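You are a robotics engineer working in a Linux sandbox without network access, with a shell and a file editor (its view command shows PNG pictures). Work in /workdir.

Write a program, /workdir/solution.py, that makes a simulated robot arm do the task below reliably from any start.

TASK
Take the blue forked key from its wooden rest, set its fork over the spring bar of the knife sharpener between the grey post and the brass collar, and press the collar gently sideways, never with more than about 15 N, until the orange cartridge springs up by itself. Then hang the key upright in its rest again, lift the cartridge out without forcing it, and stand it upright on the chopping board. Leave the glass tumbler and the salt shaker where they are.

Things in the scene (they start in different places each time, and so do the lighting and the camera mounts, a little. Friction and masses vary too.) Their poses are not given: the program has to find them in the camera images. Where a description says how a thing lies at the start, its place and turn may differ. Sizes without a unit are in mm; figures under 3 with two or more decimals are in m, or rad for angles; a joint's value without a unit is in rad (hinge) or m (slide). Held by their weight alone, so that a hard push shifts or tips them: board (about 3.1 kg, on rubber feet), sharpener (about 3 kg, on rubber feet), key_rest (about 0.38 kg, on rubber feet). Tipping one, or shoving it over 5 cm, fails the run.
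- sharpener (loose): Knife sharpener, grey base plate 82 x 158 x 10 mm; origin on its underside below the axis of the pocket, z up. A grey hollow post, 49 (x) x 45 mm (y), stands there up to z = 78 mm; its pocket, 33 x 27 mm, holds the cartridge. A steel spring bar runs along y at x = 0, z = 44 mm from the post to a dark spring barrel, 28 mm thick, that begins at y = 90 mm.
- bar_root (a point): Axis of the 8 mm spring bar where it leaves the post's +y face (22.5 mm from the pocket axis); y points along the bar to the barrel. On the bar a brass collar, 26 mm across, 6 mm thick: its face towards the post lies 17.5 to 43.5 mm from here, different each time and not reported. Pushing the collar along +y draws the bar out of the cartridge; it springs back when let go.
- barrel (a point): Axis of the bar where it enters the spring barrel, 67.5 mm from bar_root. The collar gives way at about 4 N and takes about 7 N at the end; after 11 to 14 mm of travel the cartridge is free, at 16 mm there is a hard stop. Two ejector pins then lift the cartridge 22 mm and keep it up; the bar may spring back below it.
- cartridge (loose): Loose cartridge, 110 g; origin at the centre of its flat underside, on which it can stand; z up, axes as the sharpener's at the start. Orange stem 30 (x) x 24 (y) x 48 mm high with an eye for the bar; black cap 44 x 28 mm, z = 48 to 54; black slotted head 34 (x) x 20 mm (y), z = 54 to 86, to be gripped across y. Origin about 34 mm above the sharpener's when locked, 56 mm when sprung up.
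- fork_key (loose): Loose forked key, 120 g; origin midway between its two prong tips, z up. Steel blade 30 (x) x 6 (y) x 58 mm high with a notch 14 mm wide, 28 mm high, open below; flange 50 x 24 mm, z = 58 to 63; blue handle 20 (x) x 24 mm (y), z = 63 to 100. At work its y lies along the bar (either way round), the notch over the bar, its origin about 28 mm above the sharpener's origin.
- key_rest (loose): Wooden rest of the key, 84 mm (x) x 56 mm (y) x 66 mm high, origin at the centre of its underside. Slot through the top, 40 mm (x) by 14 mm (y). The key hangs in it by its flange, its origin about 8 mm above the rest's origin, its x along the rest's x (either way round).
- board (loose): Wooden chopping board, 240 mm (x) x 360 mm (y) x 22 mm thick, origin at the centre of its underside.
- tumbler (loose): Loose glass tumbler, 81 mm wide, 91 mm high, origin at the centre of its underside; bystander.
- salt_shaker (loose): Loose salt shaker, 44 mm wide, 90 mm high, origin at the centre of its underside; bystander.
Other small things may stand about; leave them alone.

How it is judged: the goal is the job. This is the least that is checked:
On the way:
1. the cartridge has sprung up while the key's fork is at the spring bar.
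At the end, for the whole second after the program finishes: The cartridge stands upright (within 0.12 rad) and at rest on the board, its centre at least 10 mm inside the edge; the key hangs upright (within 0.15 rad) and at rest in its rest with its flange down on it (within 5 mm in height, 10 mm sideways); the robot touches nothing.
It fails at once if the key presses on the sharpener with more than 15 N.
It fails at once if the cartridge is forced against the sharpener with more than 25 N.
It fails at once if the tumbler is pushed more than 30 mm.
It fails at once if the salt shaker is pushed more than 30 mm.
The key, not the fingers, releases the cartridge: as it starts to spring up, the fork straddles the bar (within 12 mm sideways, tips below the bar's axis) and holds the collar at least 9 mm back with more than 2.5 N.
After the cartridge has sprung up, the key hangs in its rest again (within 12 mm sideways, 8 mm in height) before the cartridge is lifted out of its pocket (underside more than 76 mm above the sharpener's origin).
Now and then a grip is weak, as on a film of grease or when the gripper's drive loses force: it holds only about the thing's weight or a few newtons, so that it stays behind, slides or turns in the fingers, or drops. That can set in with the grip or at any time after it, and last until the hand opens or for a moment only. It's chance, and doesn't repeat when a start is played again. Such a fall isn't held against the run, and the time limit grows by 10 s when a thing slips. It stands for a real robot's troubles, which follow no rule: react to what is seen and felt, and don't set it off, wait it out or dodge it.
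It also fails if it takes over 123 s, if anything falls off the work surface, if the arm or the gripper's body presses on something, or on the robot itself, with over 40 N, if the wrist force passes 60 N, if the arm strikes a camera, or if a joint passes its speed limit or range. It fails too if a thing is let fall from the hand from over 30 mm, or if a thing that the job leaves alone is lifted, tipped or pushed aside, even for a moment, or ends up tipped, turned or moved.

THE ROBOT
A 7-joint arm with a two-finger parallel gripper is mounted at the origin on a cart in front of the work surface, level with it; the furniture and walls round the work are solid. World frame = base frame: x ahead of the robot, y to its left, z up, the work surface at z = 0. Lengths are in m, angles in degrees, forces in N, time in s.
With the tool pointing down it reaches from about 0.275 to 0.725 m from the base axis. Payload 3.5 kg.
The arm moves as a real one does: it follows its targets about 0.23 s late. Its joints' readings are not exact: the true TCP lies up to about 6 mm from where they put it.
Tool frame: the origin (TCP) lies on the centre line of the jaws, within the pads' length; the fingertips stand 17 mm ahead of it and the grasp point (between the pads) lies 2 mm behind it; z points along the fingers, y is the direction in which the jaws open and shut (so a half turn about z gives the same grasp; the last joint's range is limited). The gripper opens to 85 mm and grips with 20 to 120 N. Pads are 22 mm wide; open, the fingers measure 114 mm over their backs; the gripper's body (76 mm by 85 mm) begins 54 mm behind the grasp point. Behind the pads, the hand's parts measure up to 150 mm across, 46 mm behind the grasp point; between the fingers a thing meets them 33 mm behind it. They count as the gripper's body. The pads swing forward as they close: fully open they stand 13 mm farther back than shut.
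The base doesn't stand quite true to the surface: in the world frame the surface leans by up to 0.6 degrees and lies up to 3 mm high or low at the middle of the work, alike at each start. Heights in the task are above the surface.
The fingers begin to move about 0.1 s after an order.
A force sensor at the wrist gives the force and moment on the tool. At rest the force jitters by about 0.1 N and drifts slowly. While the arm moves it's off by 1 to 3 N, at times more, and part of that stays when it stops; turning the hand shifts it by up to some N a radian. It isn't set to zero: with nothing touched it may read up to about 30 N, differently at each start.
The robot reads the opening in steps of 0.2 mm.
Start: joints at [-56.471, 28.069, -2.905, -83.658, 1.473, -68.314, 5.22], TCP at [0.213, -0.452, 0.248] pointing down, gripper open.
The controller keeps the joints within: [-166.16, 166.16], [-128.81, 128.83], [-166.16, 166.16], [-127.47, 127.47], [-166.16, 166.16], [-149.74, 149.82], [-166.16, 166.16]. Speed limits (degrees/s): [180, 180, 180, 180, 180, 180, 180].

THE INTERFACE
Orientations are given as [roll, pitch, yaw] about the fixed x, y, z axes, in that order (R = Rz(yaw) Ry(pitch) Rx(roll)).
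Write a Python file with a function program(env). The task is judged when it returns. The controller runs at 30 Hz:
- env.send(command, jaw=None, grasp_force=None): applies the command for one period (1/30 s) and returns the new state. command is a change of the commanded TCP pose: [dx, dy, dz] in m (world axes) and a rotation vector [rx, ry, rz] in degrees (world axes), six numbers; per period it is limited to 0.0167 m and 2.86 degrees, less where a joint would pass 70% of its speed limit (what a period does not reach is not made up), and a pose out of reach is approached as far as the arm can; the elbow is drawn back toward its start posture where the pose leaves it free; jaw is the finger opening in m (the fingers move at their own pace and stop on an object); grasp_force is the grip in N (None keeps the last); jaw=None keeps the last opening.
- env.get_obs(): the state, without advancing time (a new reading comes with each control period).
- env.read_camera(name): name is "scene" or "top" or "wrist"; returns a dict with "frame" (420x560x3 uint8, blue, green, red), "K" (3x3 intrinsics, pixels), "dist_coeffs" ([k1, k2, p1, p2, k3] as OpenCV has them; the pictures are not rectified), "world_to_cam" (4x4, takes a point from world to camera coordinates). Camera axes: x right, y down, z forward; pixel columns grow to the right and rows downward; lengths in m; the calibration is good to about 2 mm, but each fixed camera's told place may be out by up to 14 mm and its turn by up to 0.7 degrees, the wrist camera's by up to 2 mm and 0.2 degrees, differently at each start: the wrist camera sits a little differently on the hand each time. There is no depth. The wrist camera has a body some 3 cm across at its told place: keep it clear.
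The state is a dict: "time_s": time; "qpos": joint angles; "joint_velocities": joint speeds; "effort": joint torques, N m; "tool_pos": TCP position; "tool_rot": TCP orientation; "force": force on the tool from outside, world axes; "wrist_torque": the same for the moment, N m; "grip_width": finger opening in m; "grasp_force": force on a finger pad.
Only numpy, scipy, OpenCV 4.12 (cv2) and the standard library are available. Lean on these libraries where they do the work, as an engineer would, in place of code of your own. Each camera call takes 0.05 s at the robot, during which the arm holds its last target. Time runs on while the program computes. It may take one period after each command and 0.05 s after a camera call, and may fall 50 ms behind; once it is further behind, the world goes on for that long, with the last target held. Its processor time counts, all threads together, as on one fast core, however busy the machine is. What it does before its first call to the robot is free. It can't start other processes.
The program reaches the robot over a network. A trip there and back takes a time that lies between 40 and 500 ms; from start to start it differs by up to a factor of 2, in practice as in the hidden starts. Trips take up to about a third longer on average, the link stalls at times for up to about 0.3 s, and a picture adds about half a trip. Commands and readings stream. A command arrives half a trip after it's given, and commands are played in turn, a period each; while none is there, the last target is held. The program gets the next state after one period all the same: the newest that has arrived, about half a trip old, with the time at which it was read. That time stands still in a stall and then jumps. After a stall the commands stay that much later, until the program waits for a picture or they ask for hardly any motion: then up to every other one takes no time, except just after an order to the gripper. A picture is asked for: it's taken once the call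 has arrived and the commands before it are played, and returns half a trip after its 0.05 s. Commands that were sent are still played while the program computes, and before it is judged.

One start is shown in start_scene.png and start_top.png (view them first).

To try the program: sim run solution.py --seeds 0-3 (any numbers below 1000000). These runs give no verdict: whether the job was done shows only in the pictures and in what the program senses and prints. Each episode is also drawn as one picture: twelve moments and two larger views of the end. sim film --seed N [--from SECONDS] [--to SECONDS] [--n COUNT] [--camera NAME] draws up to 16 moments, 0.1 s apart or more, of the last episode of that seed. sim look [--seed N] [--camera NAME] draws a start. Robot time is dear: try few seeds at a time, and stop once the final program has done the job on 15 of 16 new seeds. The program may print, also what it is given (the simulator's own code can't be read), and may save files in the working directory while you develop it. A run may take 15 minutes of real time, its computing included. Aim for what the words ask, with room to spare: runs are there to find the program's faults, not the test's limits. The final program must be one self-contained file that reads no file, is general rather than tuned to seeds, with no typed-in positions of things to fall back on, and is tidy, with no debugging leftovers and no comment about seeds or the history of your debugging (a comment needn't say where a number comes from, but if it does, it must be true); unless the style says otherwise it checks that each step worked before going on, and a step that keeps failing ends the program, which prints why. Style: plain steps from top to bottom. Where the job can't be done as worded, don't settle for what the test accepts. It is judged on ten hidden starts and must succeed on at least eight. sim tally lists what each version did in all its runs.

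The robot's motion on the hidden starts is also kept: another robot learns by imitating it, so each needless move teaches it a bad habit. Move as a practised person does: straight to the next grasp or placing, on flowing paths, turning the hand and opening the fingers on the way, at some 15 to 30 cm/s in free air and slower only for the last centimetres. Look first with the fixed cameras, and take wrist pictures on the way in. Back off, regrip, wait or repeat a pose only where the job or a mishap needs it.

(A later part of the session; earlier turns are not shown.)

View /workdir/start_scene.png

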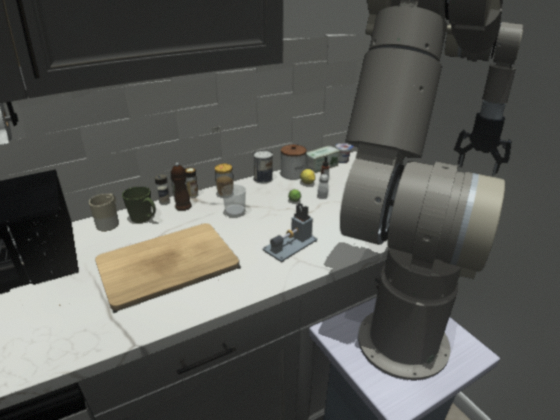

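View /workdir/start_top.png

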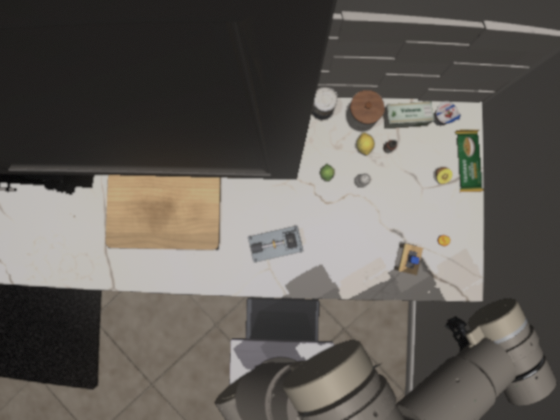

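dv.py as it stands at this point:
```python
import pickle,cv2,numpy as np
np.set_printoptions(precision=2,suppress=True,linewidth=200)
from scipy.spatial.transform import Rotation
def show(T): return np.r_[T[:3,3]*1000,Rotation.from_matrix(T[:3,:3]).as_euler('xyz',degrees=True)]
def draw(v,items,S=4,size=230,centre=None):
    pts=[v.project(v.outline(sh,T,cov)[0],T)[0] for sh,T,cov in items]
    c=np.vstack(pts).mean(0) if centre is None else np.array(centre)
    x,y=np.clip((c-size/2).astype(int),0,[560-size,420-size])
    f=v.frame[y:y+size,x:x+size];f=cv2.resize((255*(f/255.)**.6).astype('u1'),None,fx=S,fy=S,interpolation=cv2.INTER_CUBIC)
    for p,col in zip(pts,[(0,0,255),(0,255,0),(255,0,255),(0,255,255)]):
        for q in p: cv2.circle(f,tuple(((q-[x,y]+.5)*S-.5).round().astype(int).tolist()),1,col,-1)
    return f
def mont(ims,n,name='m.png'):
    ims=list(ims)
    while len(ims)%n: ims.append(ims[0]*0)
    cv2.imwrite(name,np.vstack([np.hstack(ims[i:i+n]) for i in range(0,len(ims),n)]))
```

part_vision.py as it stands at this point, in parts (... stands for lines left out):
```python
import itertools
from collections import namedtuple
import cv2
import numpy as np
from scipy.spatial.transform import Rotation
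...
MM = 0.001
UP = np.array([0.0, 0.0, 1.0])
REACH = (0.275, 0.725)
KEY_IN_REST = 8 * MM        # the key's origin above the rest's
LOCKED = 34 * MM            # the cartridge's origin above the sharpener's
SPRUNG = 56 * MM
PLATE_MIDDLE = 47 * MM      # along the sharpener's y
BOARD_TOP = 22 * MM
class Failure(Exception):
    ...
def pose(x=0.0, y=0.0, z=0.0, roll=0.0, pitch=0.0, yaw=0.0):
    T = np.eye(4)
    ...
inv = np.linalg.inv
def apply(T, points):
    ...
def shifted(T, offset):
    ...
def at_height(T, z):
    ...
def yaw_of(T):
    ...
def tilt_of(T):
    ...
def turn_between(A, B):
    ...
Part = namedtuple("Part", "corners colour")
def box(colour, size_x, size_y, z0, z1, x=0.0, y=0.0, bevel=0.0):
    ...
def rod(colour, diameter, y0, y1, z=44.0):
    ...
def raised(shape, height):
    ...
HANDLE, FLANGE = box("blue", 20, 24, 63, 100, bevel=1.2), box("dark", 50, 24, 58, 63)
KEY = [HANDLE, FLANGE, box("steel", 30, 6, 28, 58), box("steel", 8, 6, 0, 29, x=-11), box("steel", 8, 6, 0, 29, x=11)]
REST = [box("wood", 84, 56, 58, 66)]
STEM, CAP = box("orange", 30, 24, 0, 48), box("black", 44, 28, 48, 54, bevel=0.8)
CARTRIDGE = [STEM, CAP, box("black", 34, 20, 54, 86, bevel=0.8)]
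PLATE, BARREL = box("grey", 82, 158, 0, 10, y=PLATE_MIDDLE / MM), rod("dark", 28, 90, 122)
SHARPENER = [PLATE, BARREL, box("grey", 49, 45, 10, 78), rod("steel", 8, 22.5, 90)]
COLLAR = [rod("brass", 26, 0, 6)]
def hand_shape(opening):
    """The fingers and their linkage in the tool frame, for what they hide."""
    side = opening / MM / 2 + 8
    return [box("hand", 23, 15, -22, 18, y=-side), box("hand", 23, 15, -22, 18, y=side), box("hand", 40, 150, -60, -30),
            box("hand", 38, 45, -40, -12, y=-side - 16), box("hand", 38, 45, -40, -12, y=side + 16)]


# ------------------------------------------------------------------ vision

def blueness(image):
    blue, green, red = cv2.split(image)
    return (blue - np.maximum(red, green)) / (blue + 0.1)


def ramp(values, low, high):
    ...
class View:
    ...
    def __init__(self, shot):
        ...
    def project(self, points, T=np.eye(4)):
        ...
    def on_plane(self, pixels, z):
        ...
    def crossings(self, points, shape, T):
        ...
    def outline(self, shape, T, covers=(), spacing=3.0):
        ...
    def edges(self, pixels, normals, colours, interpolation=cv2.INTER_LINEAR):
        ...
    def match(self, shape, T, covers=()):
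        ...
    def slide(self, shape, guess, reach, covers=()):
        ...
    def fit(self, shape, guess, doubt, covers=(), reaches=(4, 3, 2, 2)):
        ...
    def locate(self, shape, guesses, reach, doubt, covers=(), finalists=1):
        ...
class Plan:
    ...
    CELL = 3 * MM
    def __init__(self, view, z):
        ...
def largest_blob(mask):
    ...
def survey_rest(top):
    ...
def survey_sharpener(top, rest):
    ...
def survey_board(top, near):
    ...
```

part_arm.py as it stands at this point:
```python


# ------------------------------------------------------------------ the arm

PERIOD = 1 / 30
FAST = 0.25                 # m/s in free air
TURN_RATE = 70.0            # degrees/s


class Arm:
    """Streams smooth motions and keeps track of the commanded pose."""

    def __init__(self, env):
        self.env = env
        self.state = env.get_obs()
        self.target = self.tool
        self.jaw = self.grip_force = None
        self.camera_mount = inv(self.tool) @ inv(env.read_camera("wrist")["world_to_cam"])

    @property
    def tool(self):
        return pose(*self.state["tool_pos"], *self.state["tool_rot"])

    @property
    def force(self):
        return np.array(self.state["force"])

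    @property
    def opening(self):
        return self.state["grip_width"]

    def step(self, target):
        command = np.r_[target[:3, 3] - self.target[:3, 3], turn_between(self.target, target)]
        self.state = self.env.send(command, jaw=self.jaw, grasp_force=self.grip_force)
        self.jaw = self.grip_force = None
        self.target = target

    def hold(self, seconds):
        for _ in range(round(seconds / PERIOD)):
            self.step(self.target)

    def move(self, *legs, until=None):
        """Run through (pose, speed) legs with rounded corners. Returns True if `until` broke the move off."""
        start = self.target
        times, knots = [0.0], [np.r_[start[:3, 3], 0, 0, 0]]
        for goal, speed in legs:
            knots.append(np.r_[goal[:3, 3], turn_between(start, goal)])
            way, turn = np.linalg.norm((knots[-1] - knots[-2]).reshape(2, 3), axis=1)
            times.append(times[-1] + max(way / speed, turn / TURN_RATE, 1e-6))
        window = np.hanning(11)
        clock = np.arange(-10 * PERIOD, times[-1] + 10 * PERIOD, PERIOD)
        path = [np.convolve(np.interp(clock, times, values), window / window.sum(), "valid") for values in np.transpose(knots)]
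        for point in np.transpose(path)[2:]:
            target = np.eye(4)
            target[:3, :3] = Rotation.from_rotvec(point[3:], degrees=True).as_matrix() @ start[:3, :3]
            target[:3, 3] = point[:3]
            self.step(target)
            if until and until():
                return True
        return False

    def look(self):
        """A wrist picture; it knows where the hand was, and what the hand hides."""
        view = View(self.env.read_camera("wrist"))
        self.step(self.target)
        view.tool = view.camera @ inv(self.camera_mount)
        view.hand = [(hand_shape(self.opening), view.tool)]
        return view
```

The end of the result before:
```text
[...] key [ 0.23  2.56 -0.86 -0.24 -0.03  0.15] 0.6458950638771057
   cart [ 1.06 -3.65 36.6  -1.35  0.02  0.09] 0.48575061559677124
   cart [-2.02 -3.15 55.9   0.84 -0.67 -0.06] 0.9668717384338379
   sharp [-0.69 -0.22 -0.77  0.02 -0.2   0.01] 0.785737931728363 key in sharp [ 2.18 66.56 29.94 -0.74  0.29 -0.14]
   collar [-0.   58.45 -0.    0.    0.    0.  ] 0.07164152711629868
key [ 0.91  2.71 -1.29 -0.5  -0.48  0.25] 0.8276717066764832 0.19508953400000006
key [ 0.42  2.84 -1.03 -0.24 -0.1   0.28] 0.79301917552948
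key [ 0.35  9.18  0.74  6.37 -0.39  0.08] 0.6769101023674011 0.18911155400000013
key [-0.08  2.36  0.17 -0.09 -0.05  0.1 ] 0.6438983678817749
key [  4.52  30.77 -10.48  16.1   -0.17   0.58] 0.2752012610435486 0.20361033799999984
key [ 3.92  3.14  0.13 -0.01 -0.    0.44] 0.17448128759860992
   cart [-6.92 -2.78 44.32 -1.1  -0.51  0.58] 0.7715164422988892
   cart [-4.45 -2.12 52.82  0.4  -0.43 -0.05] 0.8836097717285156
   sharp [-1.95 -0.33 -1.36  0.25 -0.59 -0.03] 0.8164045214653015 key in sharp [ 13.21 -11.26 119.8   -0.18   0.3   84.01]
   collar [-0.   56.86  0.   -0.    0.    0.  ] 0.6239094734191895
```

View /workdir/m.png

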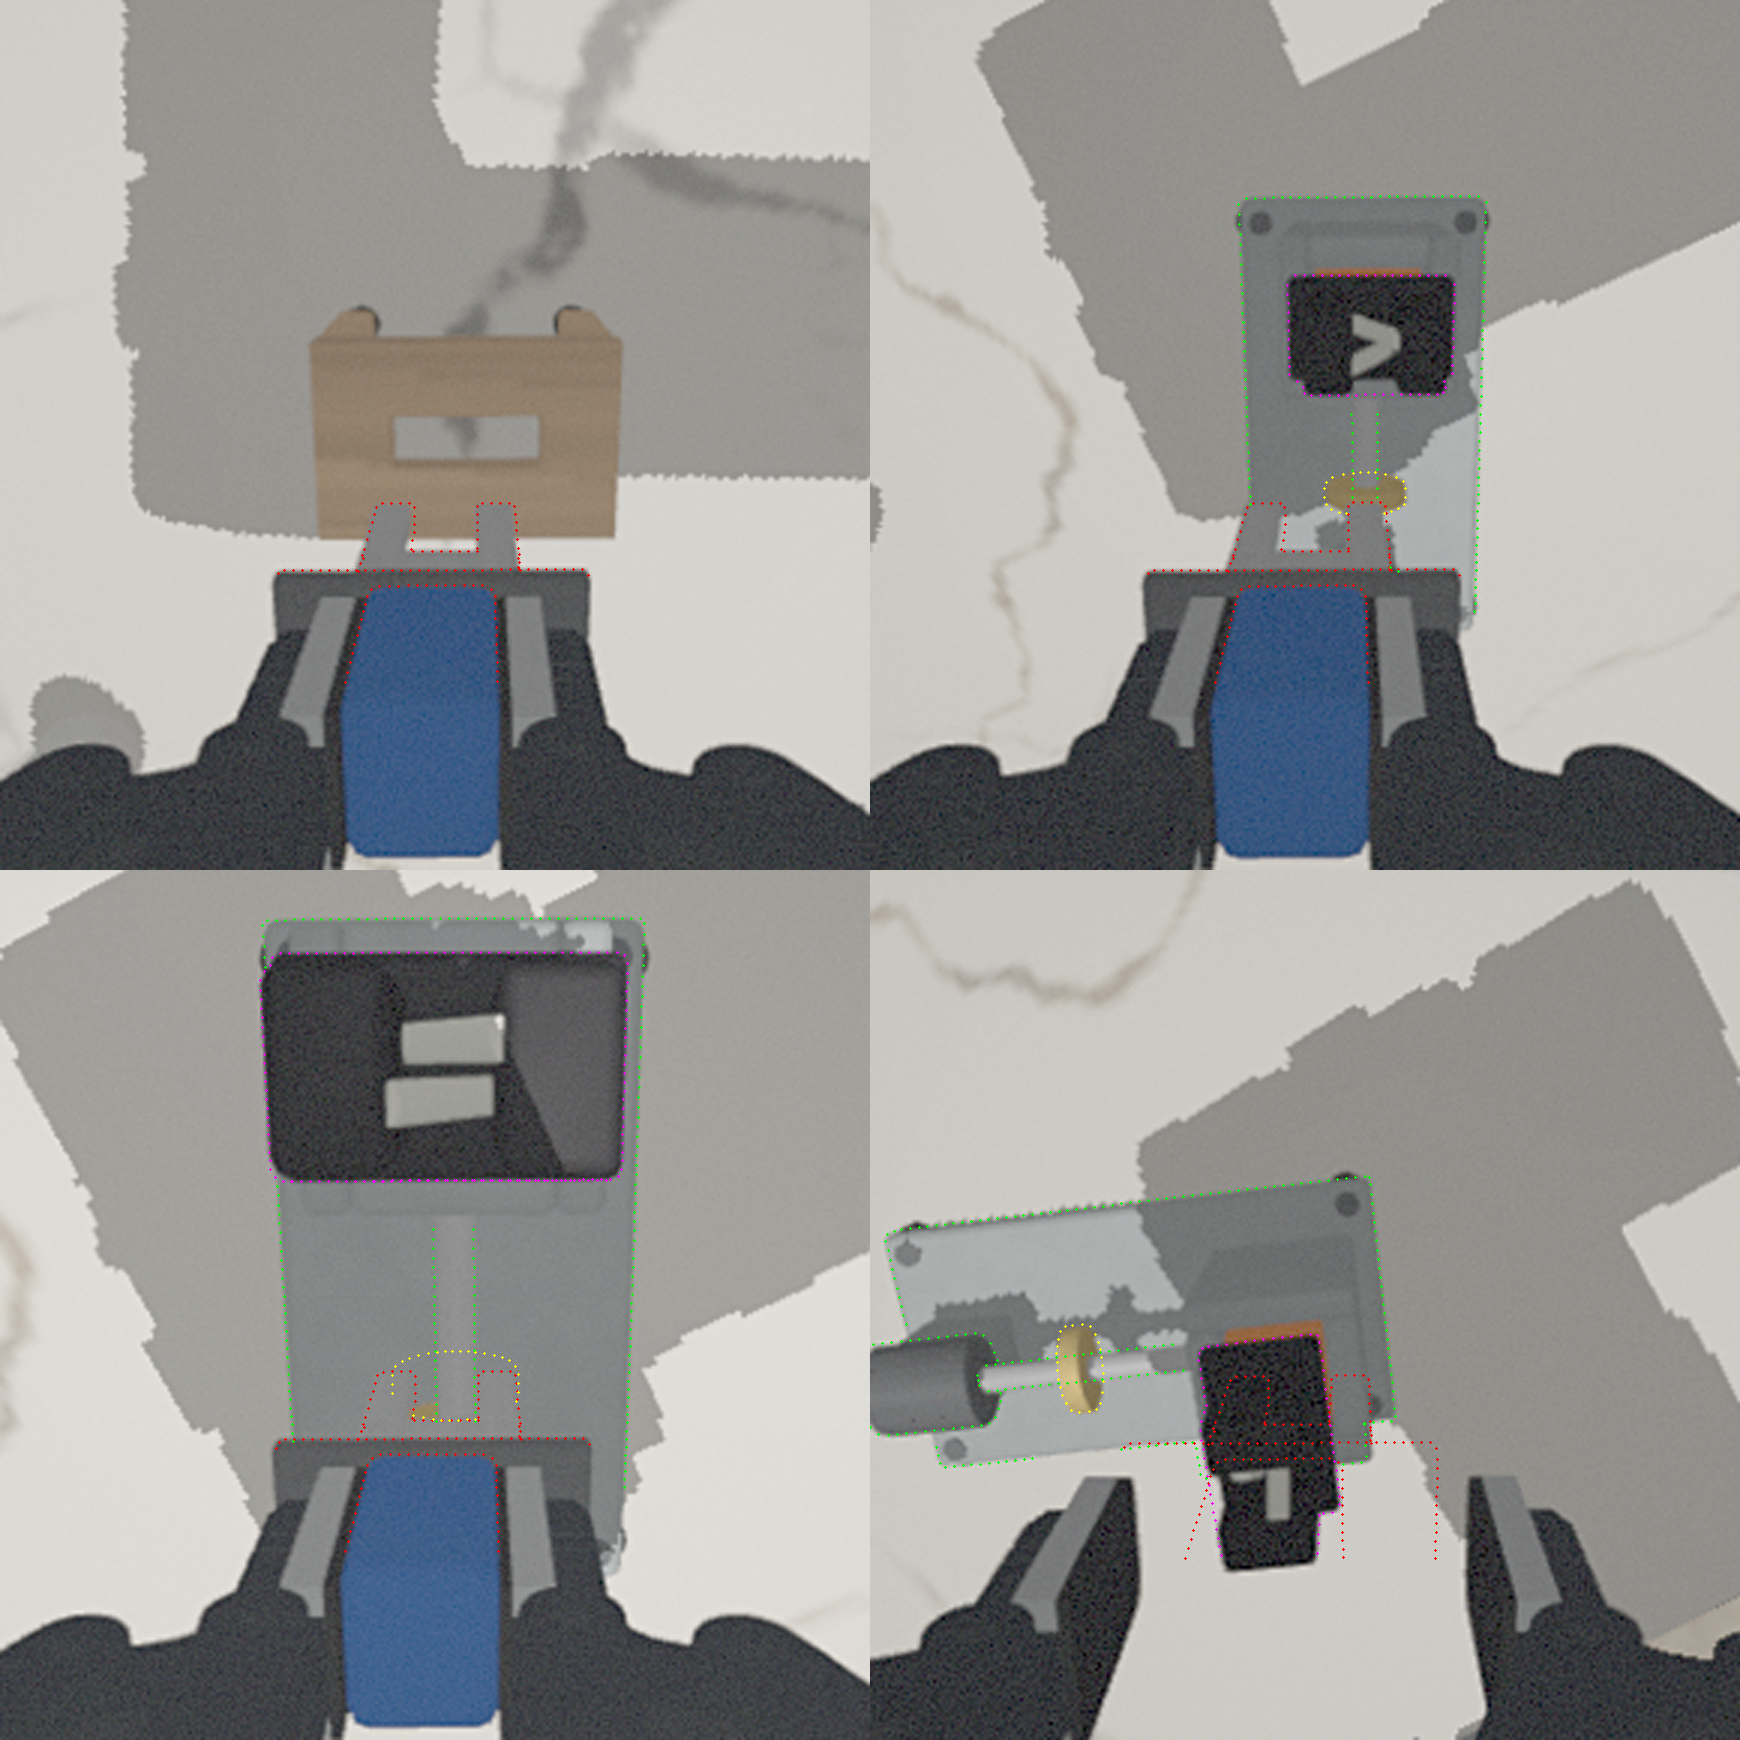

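```bash
cd /workdir; python3 - <<'E'
s=open('part_vision.py').read()
a=s.index('    side = opening / MM');b=s.index('# ------------------------------------------------------------------ vision')
s=s[:a]+'''    gap = opening / MM / 2
    fingers = [box("hand", 23, 15, -22, 18, y=side * (gap + 8.5)) for side in (-1, 1)]
    links = [box("hand", 36, 50, -66, -14, y=side * (gap + 28)) for side in (-1, 1)]
    return fingers + links + [box("hand", 40, 150, -100, -66)]


'''+s[b:]
open('part_vision.py','w').write(s)
s=open('part_arm.py').read()
s=s.replace("self.target = self.tool\n","self.target = pose(*START, roll=180, yaw=yaw_of(self.tool))\n")
s=s.replace("FAST = 0.25 ","START = (0.213, -0.452, 0.248)      # the TCP as commanded at the start; the first reading is some mm off\nFAST = 0.25 ")
s=s.replace('''        self.camera_mount = inv''','''        self.camera_error = np.eye(4)
        self.camera_mount = inv''')
s=s.replace('''        view.hand =''','''        view.camera = view.tool @ inv(self.camera_error) @ self.camera_mount
        view.hand =''')
s=s.replace('''    def step(self''','''    @property
    def torque(self):
        return np.array(self.state["wrist_torque"])

    def step(self''')
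s+='''
    def grip(self, force, width):
        """Close the fingers; returns whether they hold something `width` wide."""
        self.jaw, self.grip_force = 0.0, force
        openings = []
        while len(openings) < 60 and not (self.opening < width + 4 * MM and len(openings) > 3 and np.ptp(openings[-3:]) < 0.3 * MM):
            self.step(self.target)
            openings.append(self.opening)
        return abs(self.opening - width) < 4 * MM

    def release(self):
        self.jaw = OPEN
        self.hold(0.35)
'''
s=s.replace("TURN_RATE =","OPEN = 50 * MM\nTURN_RATE =")
open('part_arm.py','w').write(s)
E
python3 t.py | grep ^key
cat > part_task.py <<'E'


# ------------------------------------------------------------------ the job

KEY_GRASP = pose(z=84 * MM, roll=180, yaw=-90)
CARTRIDGE_GRASP = pose(z=75 * MM, roll=180)
FORK_HEIGHT = 30 * MM
STANDING = (10, 10, 6, 0.2, 0.2, 5)
sh=lambda T:np.r_[T[:3,3]*1000,Rotation.from_matrix(T[:3,:3]).as_euler('xyz',degrees=True)]
np.set_printoptions(precision=1,suppress=True,linewidth=200)

def level(T):
    return pose(*T[:3, 3], yaw=yaw_of(T))


def over(start, goal, clear, top, arrive=None):
    """Legs that rise straight to `clear`, swing across at `top` and come down on `goal`."""
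    way = goal[:3, 3] - start[:3, 3]
    way[2] = 0
    lead = way * min(0.25, 0.03 / (np.linalg.norm(way) + 1e-9))
    legs = [(at_height(start, clear), 0.18), (at_height(shifted(start, lead), top), FAST)]
    if goal[2, 3] < top:
        legs.append((at_height(shifted(goal, -lead), top), FAST))
    return legs + [(goal, FAST)]


def program(env):
    arm = Arm(env)
    top = View(env.read_camera("top"))
    rest0 = survey_rest(top)
    sharp0 = survey_sharpener(top, rest0)
    spot = survey_board(top, sharp0[:3, 3])
    T=lambda:round(arm.state['time_s'],1)
    arm.jaw = OPEN
    arm.move((at_height(rest0 @ pose(y=0.015) @ KEY_GRASP, 0.17), FAST))
    v = arm.look()
    rest, q = v.locate(REST + raised([HANDLE, FLANGE], KEY_IN_REST), [rest0], 56, STANDING, v.hand)
    key, q2 = v.locate([HANDLE, FLANGE], [rest @ pose(z=KEY_IN_REST)], 6, (4, 4, 4, .2, .2, 5), v.hand)
    print(T(),'rest',sh(rest0),sh(rest),sh(inv(rest)@key),round(q,2),round(q2,2))
    drift = (rest - rest0)[:3, 3] * [1, 1, 0]
    g = level(key) @ KEY_GRASP
    arm.move((shifted(g, UP * 0.03), 0.15), (g, 0.08))
    arm.hold(0.15)
    print(T(),'grip',arm.grip(70, 0.02),arm.opening,(sh(arm.tool)-sh(arm.target)))
    sharp = shifted(sharp0, drift)
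    lost=lambda: arm.opening<0.012
    if arm.move(*over(g, sharp @ pose(y=0.052, z=0.14) @ KEY_GRASP, 0.175, 0.224),until=lost): print('LOST');arm.look();return
    v = arm.look()
    held, q = v.locate(KEY, [v.tool @ inv(KEY_GRASP)], 8, (3, 3, 2, .3, .1, 1), v.hand)
    d=inv(v.tool@inv(KEY_GRASP))@held
    print(T(),'held',sh(d),round(q,2))
    if q<.5: print('SLIP');return
    arm.camera_error = pose(y=(inv(v.tool) @ held @ [0, 0, 0.06, 1])[1])
    v.camera = v.tool @ inv(arm.camera_error) @ arm.camera_mount
    grasp = inv(level(v.tool @ inv(arm.camera_error) @ inv(v.tool) @ held)) @ v.tool
    grasp = pose(y=-d[1,3],z=-d[2,3])@KEY_GRASP
    cov = v.hand + [(KEY, held)]
    s2, q = v.locate(SHARPENER + raised([CAP], LOCKED), [sharp], 20, STANDING, cov)
    col, q2 = v.locate(COLLAR, [s2 @ pose(y=y * MM) for y in range(39, 68, 2)], 0, (0, 3, 0, 0, 0, 0), cov)
    cy = (inv(s2) @ col)[1, 3]
    print(T(),'sharp',sh(sharp),sh(s2),round(q,2),'collar',round(cy*1000,1),round(q2,2))
    sharp = level(s2)
    w = lambda y, z=FORK_HEIGHT: sharp @ pose(y=y, z=z) @ grasp
    touch = cy - 3 * MM
    y = touch - 5 * MM
    arm.move((w(y, 0.10), 0.15), (w(y, 0.06), 0.12), (w(y), 0.06))
    arm.hold(0.2)
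    f0, t0 = arm.force, arm.torque
    print(T(),'push from',len(env.log))
    felt = None
    while True:
        push = -(arm.torque - t0) @ sharp[:3, 0] / 0.26
        at = (inv(sharp) @ arm.tool @ inv(grasp))[1, 3]
        if felt is None and push > 2:
            felt = at
            print(T(),'felt',round((felt-touch)*1000,1))
        goal = (touch if felt is None else np.clip(felt, touch - 2.5 * MM, touch + 2.5 * MM)) + 16.8 * MM
        if y >= goal or push > 9.5:
            break
        y += np.clip(2.0 * (goal - y), 0.003, 0.015) * PERIOD
        arm.step(w(y))
    arm.hold(0.4)
    v = arm.look()
    at = (inv(sharp) @ arm.tool @ inv(grasp))[1, 3]
    held, q = v.locate(KEY, [v.tool @ inv(grasp)], 8, (3, 3, 2, .3, .1, 1), v.hand)
    print(T(),'pushed',round((at-(felt or touch))*1000,1),'F',(arm.force-f0)@sharp[:3,:3],(arm.torque-t0)@sharp[:3,:3]/.26,'held',sh(inv(v.tool@inv(grasp))@held),round(q,2))
    Cc=[v.locate(CARTRIDGE,[sharp@pose(z=z)],10,(3,3,4,2,2,3),v.hand+[(SHARPENER,sharp)]) for z in(LOCKED,SPRUNG)]
    print([(sh(inv(sharp)@C),round(q,2)) for C,q in Cc])
    y = touch - 2 * MM
    if arm.move((w(y), 0.05), (w(y, 0.06), 0.1), *over(w(y, 0.06), shifted(g, UP * 0.085), 0.224, 0.244),until=lost): print('LOST');arm.look();return
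    v = arm.look()
    held, q = v.locate(KEY, [v.tool @ inv(grasp)], 8, (3, 3, 2, .3, .1, 1), v.hand)
    print(T(),'held',sh(inv(v.tool@inv(grasp))@held),round(q,2))
    if q<.5: print('SLIP');return
    arm.move((shifted(g, UP * 0.008), 0.1), (shifted(g, UP * 0.0005), 0.03))
    arm.hold(0.2)
    arm.release()
    v = arm.look()
    key2, q2 = v.locate([HANDLE, FLANGE], [key], 10, (4, 4, 4, 2, 2, 5), v.hand)
    print(T(),'hung',sh(inv(rest)@key2),round(q2,2))
    arm.move(*over(g, sharp @ pose(x=-0.01, z=0.19, roll=180), 0.14, 0.19))
    v = arm.look()
    C, q = v.locate(CARTRIDGE, [sharp @ pose(z=SPRUNG)], 16, (3, 3, 3, 2, 2, 3), v.hand + [(SHARPENER, sharp)])
    s2, q2 = v.locate(SHARPENER, [sharp], 10, STANDING, v.hand + [(CARTRIDGE, C)])
    print(T(),'cart',sh(inv(s2)@C),round(q,2),sh(inv(sharp)@s2),round(q2,2))
    sharp = level(s2)
    g = sharp @ pose(z=SPRUNG) @ CARTRIDGE_GRASP
    arm.move((shifted(g, UP * 0.028), 0.12), (g, 0.08))
    arm.hold(0.15)
    f0, t0 = arm.force, arm.torque
    print(T(),'grip',arm.grip(25, 0.02),arm.opening,(arm.force-f0)@sharp[:3,:3],(arm.torque-t0)@sharp[:3,:3]/.2,len(env.log))
    place = g.copy()
    place[:3, 3] = spot + drift + UP * (0.075 + sharp[2, 3])
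    up = shifted(g, UP * 0.025)
    if arm.move((up, 0.06), *over(up, shifted(place, UP * 0.025), 0.17, 0.185),until=lost): print('LOST');arm.look();return
    v = arm.look()
    held, q = v.locate(CARTRIDGE, [v.tool @ inv(CARTRIDGE_GRASP)], 10, (3, 3, 3, .3, 3, 1), v.hand)
    print(T(),'held',sh(inv(v.tool@inv(CARTRIDGE_GRASP))@held),round(q,2))
    f0 = arm.force
    hit=arm.move((shifted(place, UP * 0.005), 0.06), (shifted(place, -UP * 0.012), 0.006), until=lambda: (arm.force - f0)[2] > 3)
    print(T(),'touch',hit,(arm.tool-place)[:3,3]*1000,len(env.log))
    arm.step(at_height(arm.target, arm.tool[2, 3]))
    arm.release()
    v = arm.look()
    C, q = v.locate(CARTRIDGE, [v.tool @ inv(CARTRIDGE_GRASP)], 16, (3, 3, 3, 3, 3, 3), v.hand)
    print(T(),'stands',sh(C),round(q,2))
    arm.move((shifted(arm.target, UP * 0.06), 0.15))
E
cat part_vision.py part_arm.py part_task.py harness.py > dev.py; sim run dev.py --seeds 1-3
```

```text
key [ 0.34  3.25 -2.31 -0.33 -0.09  0.3 ] 0.6649800539016724 0.20088898
key [ 0.18  3.37 -2.03 -0.11 -0.01  0.32] 0.6666725277900696
key [ 0.95  3.28 -2.33 -0.35 -0.44  0.13] 0.8290351033210754 0.2263520859999999
key [ 0.37  3.37 -2.12 -0.18 -0.11  0.33] 0.8114663362503052
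key [ 0.98  3.2  -2.32 -0.43 -0.46  0.16] 0.7842985987663269 0.22492311199999993
key [ 0.28  3.25 -1.97 -0.22 -0.06  0.38] 0.7818533778190613
key [ 0.7   3.1  -2.24 -0.43 -0.3   0.2 ] 0.7292454242706299 0.22787178600000013
key [ 0.25  3.35 -1.88 -0.07 -0.05  0.34] 0.7178788781166077
key [ 0.45 13.89 -1.05  6.71 -0.16 -0.  ] 0.6223540306091309 0.21552232800000004
key [ 0.22  3.25 -1.93 -0.2  -0.02  0.1 ] 0.5542783141136169
key [ 0.64  2.74 -2.32 -0.65 -0.26  0.08] 0.7279072403907776 0.23642130499999991
key [ 0.23  2.96 -1.85 -0.26 -0.04  0.21] 0.7232102751731873
key [ 0.94  3.3  -2.34 -0.32 -0.44  0.16] 0.8437601923942566 0.201698178
key [ 0.41  3.32 -2.2  -0.22 -0.12  0.31] 0.8136093616485596
key [ 0.5   3.11 -2.11 -0.16 -0.67  0.12] 0.7252946496009827 0.200640194
key [-0.49  3.26 -2.43 -0.17 -0.07  0.48] 0.6792645454406738
key [-1.12 32.77  5.01 24.08  0.09 -0.1 ] 0.1705493927001953 0.17876869799999984
key [ 3.91  3.16  0.17 -0.01 -0.    0.47] 0.11382544040679932
seed 1: stopped at 7.21 s: the arm or the gripper's body pressed on something with over 40 N (arm wrist1 on upper_big_c4) (7.21 s, 0.39 s of it while the program computed)
  peaks (forces smoothed over 0.04 s; joint_speed as a share of its limit): {'wrist_N': 15.36, 'joint_speed': 0.24}
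  printed:
    2.8 rest [ 453.8 -443.1    0.     0.     0.     3.3] [ 466.5 -467.6    4.4    0.1   -0.1    1.6] [ 0.2  0.4  5.7  0.  -0.1 -0.1] 0.86 0.82
    4.0 grip True 0.01909 [   0.    -0.9    0.8 -360.    -0.1   -0. ]
    saved run 1
seed 2: ran (29.32 s, 0.49 s of it while the program computed)
  peaks (forces smoothed over 0.04 s; joint_speed as a share of its limit): {'wrist_N': 30.63, 'joint_speed': 0.3}
  printed:
    3.2 rest [ 548.7 -334.8    0.     0.     0.   -15.3] [ 541.4 -338.7    2.7    0.2   -0.1  -16.3] [ 0.1  0.9  5.1  0.  -0.1 -0. ] 0.88 0.86
    4.4 grip True 0.019256 [ 0.4 -1.1  0.7  0.1 -0.1 -0. ]
    7.4 held [ 0.6  1.  -1.2 -0.4 -0.  -0.2] 0.82
    7.4 sharp [ 451.3 -132.6    0.     0.     0.   -21.5] [ 452.9 -131.4    1.     0.1   -0.4  -21.6] 0.76 collar 41.1 0.62
    9.0 push from 213
    9.9 felt 0.9
    12.1 pushed 14.7 F [ 1.2 -6.4 -0.7] [-6.6 -0.8  0.3] held [-0.2 -0.5  0.4 -0.5  0.  -0.1] 0.84
    [(array([ 3.5, -0.8, 33.6, -0.3, -0.1,  0.1]), 0.55), (array([-0.6, -2.4, 54.3, -1.2, -0.7,  0.2]), 0.87)]
    15.1 held [-0.2 -0.1  0.1 -0.4  0.   0. ] 0.88
    17.5 hung [ 0.9  0.5  5.  -0.9 -0.8 -0.3] 0.89
    20.0 cart [-2.1 -1.6 54.3 -0.3 -0.9 -0.4] 0.88 [-0.2 -1.9 -2.4  0.1 -0.2  0.5] 0.82
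    21.1 grip True 0.019588 [-0.6 -0.4  1.4] [0.  0.8 0. ] 541
    24.2 held [-1.5 -0.7 -0.5 -0.4 -1.5 -0.3] 0.73
    26.2 touch True [-0.1 -0.4 -0.7] 666
    27.1 stands [449.9 155.1  19.3   0.2  -1.5 -21.3] 0.93
    saved run 3
seed 3: ran (31.22 s, 0.48 s of it while the program computed)
  peaks (forces smoothed over 0.04 s; joint_speed as a share of its limit): {'wrist_N': 23.74, 'joint_speed': 0.31}
  printed:
    3.3 rest [ 543.  -436.2    0.     0.     0.     0.8] [ 543.5 -425.4    3.8    0.1   -0.1    0.6] [ 0.3  1.2  4.1  0.  -0.1 -0.1] 0.79 0.9
    4.5 grip True 0.019256 [   0.    -1.5    1.  -359.9   -0.1   -0.1]
    7.7 held [ 0.7  0.9 -0.1 -0.5  0.   0.2] 0.77
    7.7 sharp [ 489.5 -189.3    0.     0.     0.     4.5] [ 491.6 -191.6    0.9   -0.1   -0.4    3.6] 0.74 collar 39.5 0.71
    9.3 push from 215
    10.3 felt 1.5
    12.5 pushed 15.2 F [ 0.5 -6.3 -1. ] [-6.8 -0.4  0.3] held [-0.  -0.2  0.2 -0.6  0.   0.1] 0.78
    [(array([-5.9, -2.4, 32.2, -0.7,  1.2, -0. ]), 0.56), (array([-1.6, -2.3, 56. ,  0.4, -0.4,  0.2]), 0.84)]
    15.9 held [ 0.1 -0.  -0.4 -0.6 -0.   0.1] 0.86
    18.3 hung [ 0.5  0.7  6.  -0.3 -0.7 -0.3] 0.92
    20.9 cart [-1.  -1.1 54.7 -0.3 -0.6 -0.3] 0.89 [-0.3  0.5 -1.5  0.1 -0.4  0.3] 0.84
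    21.9 grip True 0.019588 [-1.1  0.2  1.1] [0.2 0.8 0. ] 551
    26.0 held [-0.7 -0.5  0.5 -0.2 -1.5 -0.2] 0.72
    28.1 touch True [-0.1 -0.4 -1.5] 705
    29.0 stands [467.8 310.6  20.3   0.3  -1.5   3.9] 0.93
    saved run 2
seed 1 drawn, picture: /workdir/pics/film_6_1.png
seed 2 drawn, picture: /workdir/pics/film_6_2.png
seed 3 drawn, picture: /workdir/pics/film_6_3.png
3 run
```

View /workdir/pics/film_6_1.png

View /workdir/pics/film_6_2.png

```bash
cd /workdir; cat > kin.py <<'E'
from part_vision import *
from dv import *
from scipy.optimize import least_squares
import glob
O=[]
for f in glob.glob('data/run*.pkl'):
    O+=[o for c,o,j in pickle.load(open(f,'rb'))[0][::10]]
def fk(q,p,sg,off):
    T=np.eye(4);out=[]
    for i,(a,d) in enumerate(zip(q*sg,[p[0],0,p[1],0,p[2],0,p[3]])):
        T=T@(pose(yaw=a)@pose(z=d,x=p[4] if i==2 else 0) if i%2==0 else pose(pitch=a)@pose(x=p[5] if i==3 else 0));out.append(T)
    return T@pose(yaw=off),out
o=O[0]
for sg in itertools.product((1,-1),repeat=3):
    S=np.array([1,1,sg[0],-1,sg[1],-1,sg[2]])
    r=least_squares(lambda p:np.concatenate([np.r_[(T:=fk(o['qpos'],p,S,p[6])[0])[:3,3]-o['tool_pos'],turn_between(T,pose(0,0,0,*o['tool_rot']))/100] for o in O[::6]]),[.3,.4,.4,.3,0,0,170])
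    print(S,r.cost,r.x.round(4).tolist())
log,pics=pickle.load(open('data/run1.pkl','rb'))
for c,o,j in log[-30::3]:print(o['tool_pos']*1000,o['qpos'],o['force'])
E
python3 kin.py
```

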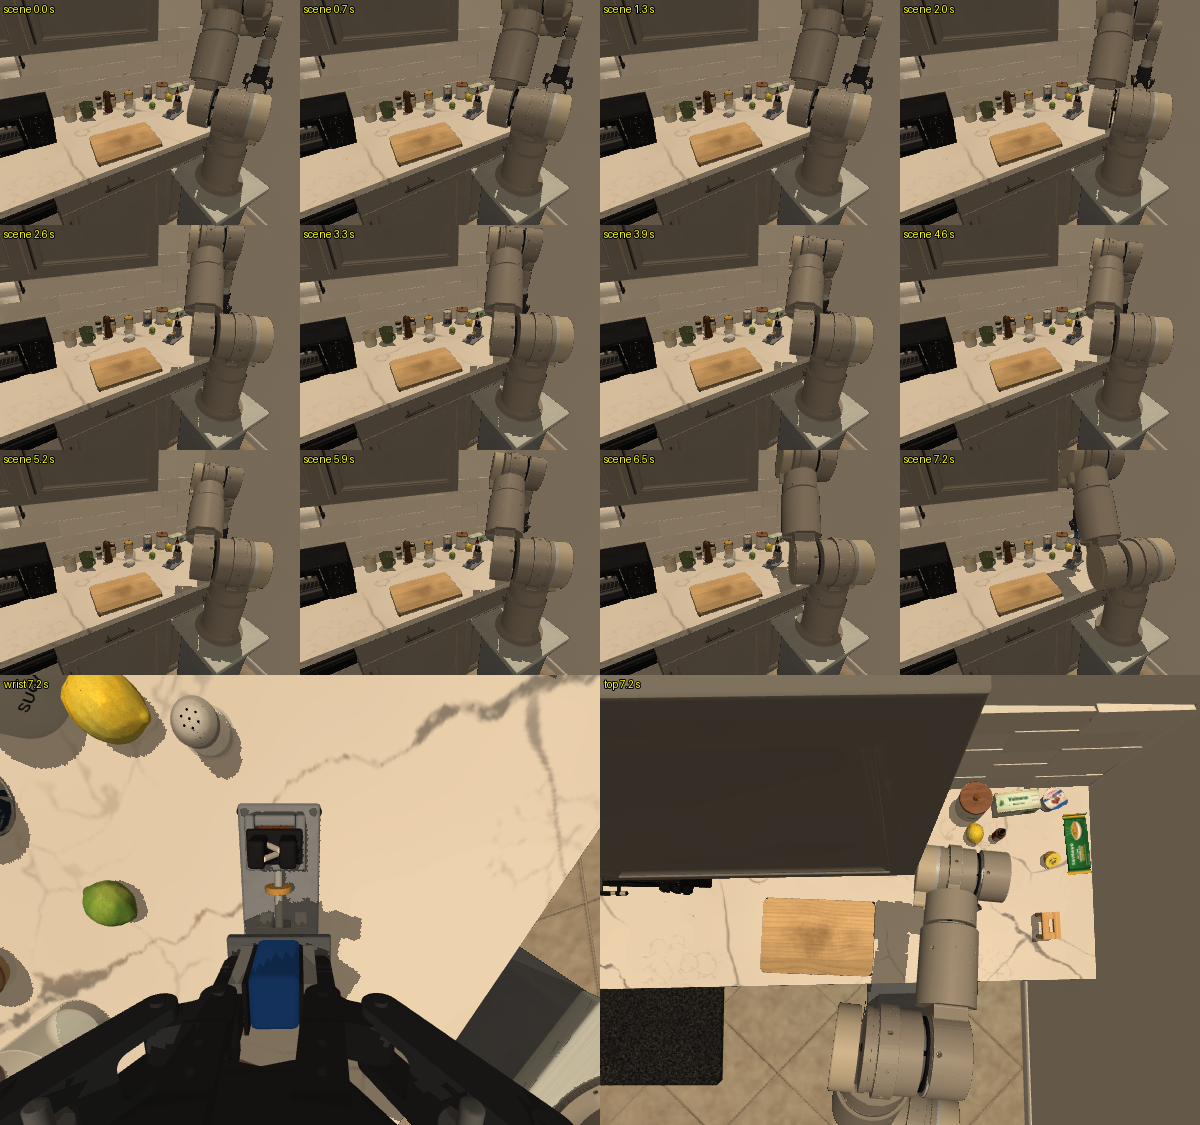

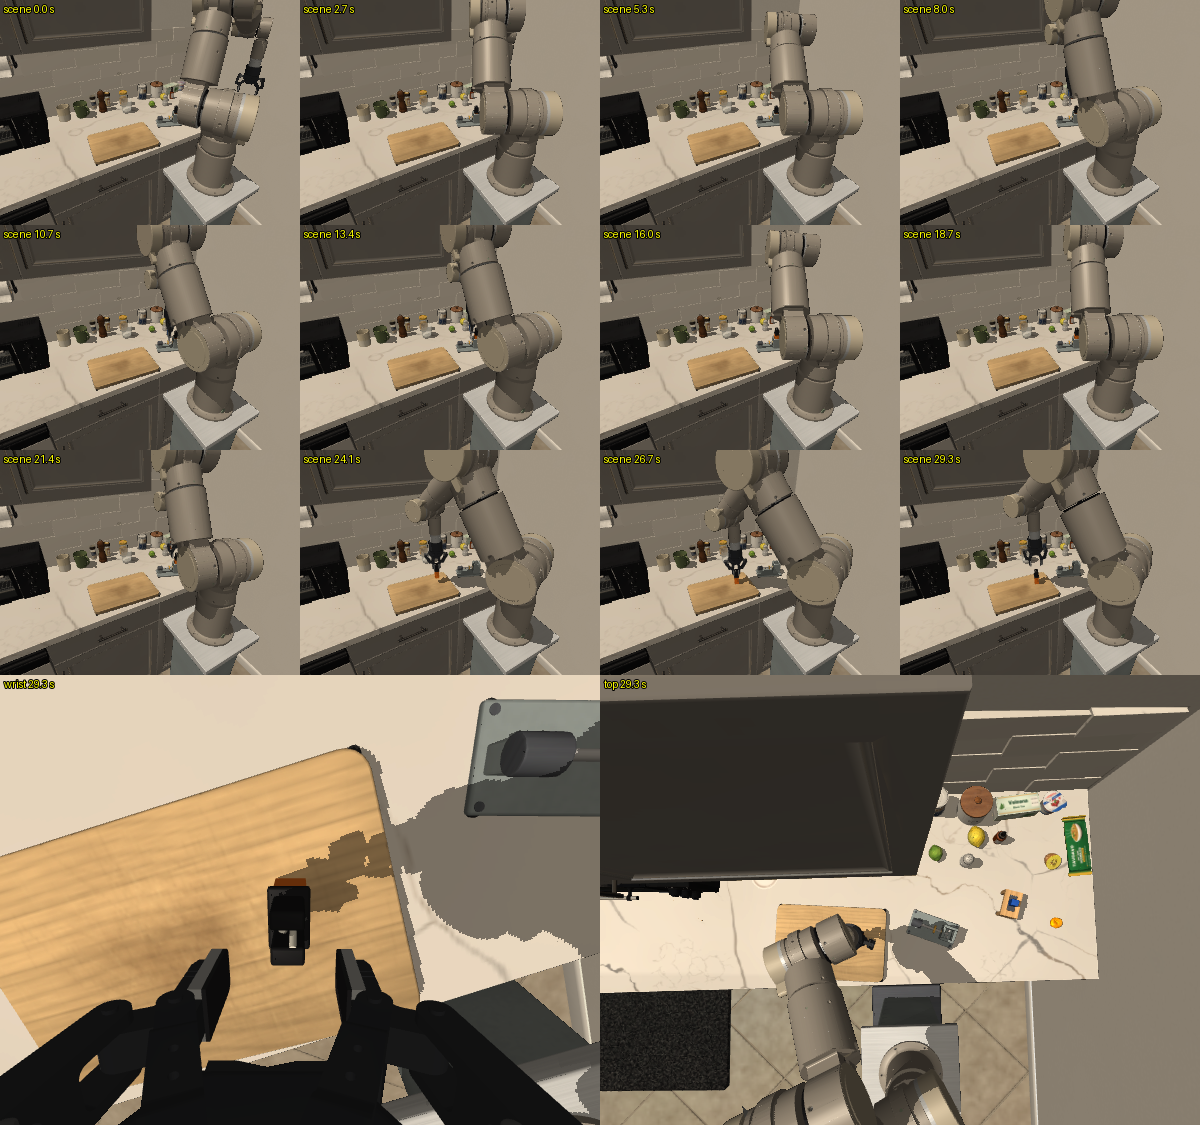

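```text
[ 1  1  1 -1  1 -1  1] 0.04813188469669625 [6.3104, 0.4857, 0.3012, 6.4431, -0.0451, -0.0424, 179.9996]
[ 1  1  1 -1  1 -1 -1] 10.670667588274119 [6.3104, 0.4857, 0.3012, 6.4431, -0.0451, -0.0424, 314.0319]
[ 1  1  1 -1 -1 -1  1] 0.20055741425694568 [-0.1287, 0.429, 0.342, -0.1512, -0.0004, 0.0312, 179.5695]
[ 1  1  1 -1 -1 -1 -1] 11.324594204133541 [-0.1287, 0.429, 0.342, -0.1512, -0.0004, 0.0312, 313.6363]
[ 1  1 -1 -1  1 -1  1] 0.31774401574986444 [-0.2797, 0.4497, 0.3357, -0.2908, -0.0065, 0.0429, 178.4668]
[ 1  1 -1 -1  1 -1 -1] 11.545278670450825 [-0.2797, 0.4497, 0.3357, -0.2908, -0.0065, 0.0429, 330.0502]
[ 1  1 -1 -1 -1 -1  1] 0.3393214231650072 [-4.17, 0.5125, 0.3106, -4.0399, -0.0639, -0.0073, 178.0199]
[ 1  1 -1 -1 -1 -1 -1] 11.670436532181148 [-4.17, 0.5125, 0.3106, -4.0399, -0.0639, -0.0073, 329.613]
[ 471.42 -451.73  201.73] [-42.58  48.1    8.89 -53.8   -6.89 -78.4   53.35] [  0.07 -17.63  -9.15]
[ 478.3  -438.29  215.5 ] [-41.33  46.6    8.87 -54.34  -6.7  -79.04  53.85] [  0.67 -18.99  -7.14]
[ 485.87 -414.9   220.87] [-39.41  45.12   8.74 -56.26  -6.27 -78.89  54.2 ] [  1.2  -16.56  -8.82]
[ 493.76 -390.25  223.2 ] [-37.16  43.66   8.42 -58.7   -5.91 -78.    54.49] [  1.41 -17.16  -7.99]
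[ 500.86 -369.08  224.44] [-35.16  42.53   8.18 -60.68  -5.66 -77.13  54.73] [  1.81 -17.82  -9.27]
[ 508.74 -345.5   225.  ] [-32.94  41.43   8.01 -62.69  -5.44 -76.21  55.03] [  2.16 -17.02  -8.38]
[ 517.21 -319.9   225.25] [-30.5   40.4    7.92 -64.59  -5.29 -75.33  55.41] [  1.79 -17.88  -8.99]
[ 524.36 -298.27  225.38] [-28.42  39.66   7.91 -65.96  -5.23 -74.7   55.79] [  1.81 -17.32  -9.66]
[ 532.33 -273.31  225.59] [-25.96  38.92   7.91 -67.31  -5.22 -74.09  56.29] [  1.5  -18.63  -8.55]
[ 539.9  -249.96  225.7 ] [-23.72  38.38   8.02 -68.28  -5.22 -73.67  56.8 ] [  2.11 -17.29 -10.28]
```

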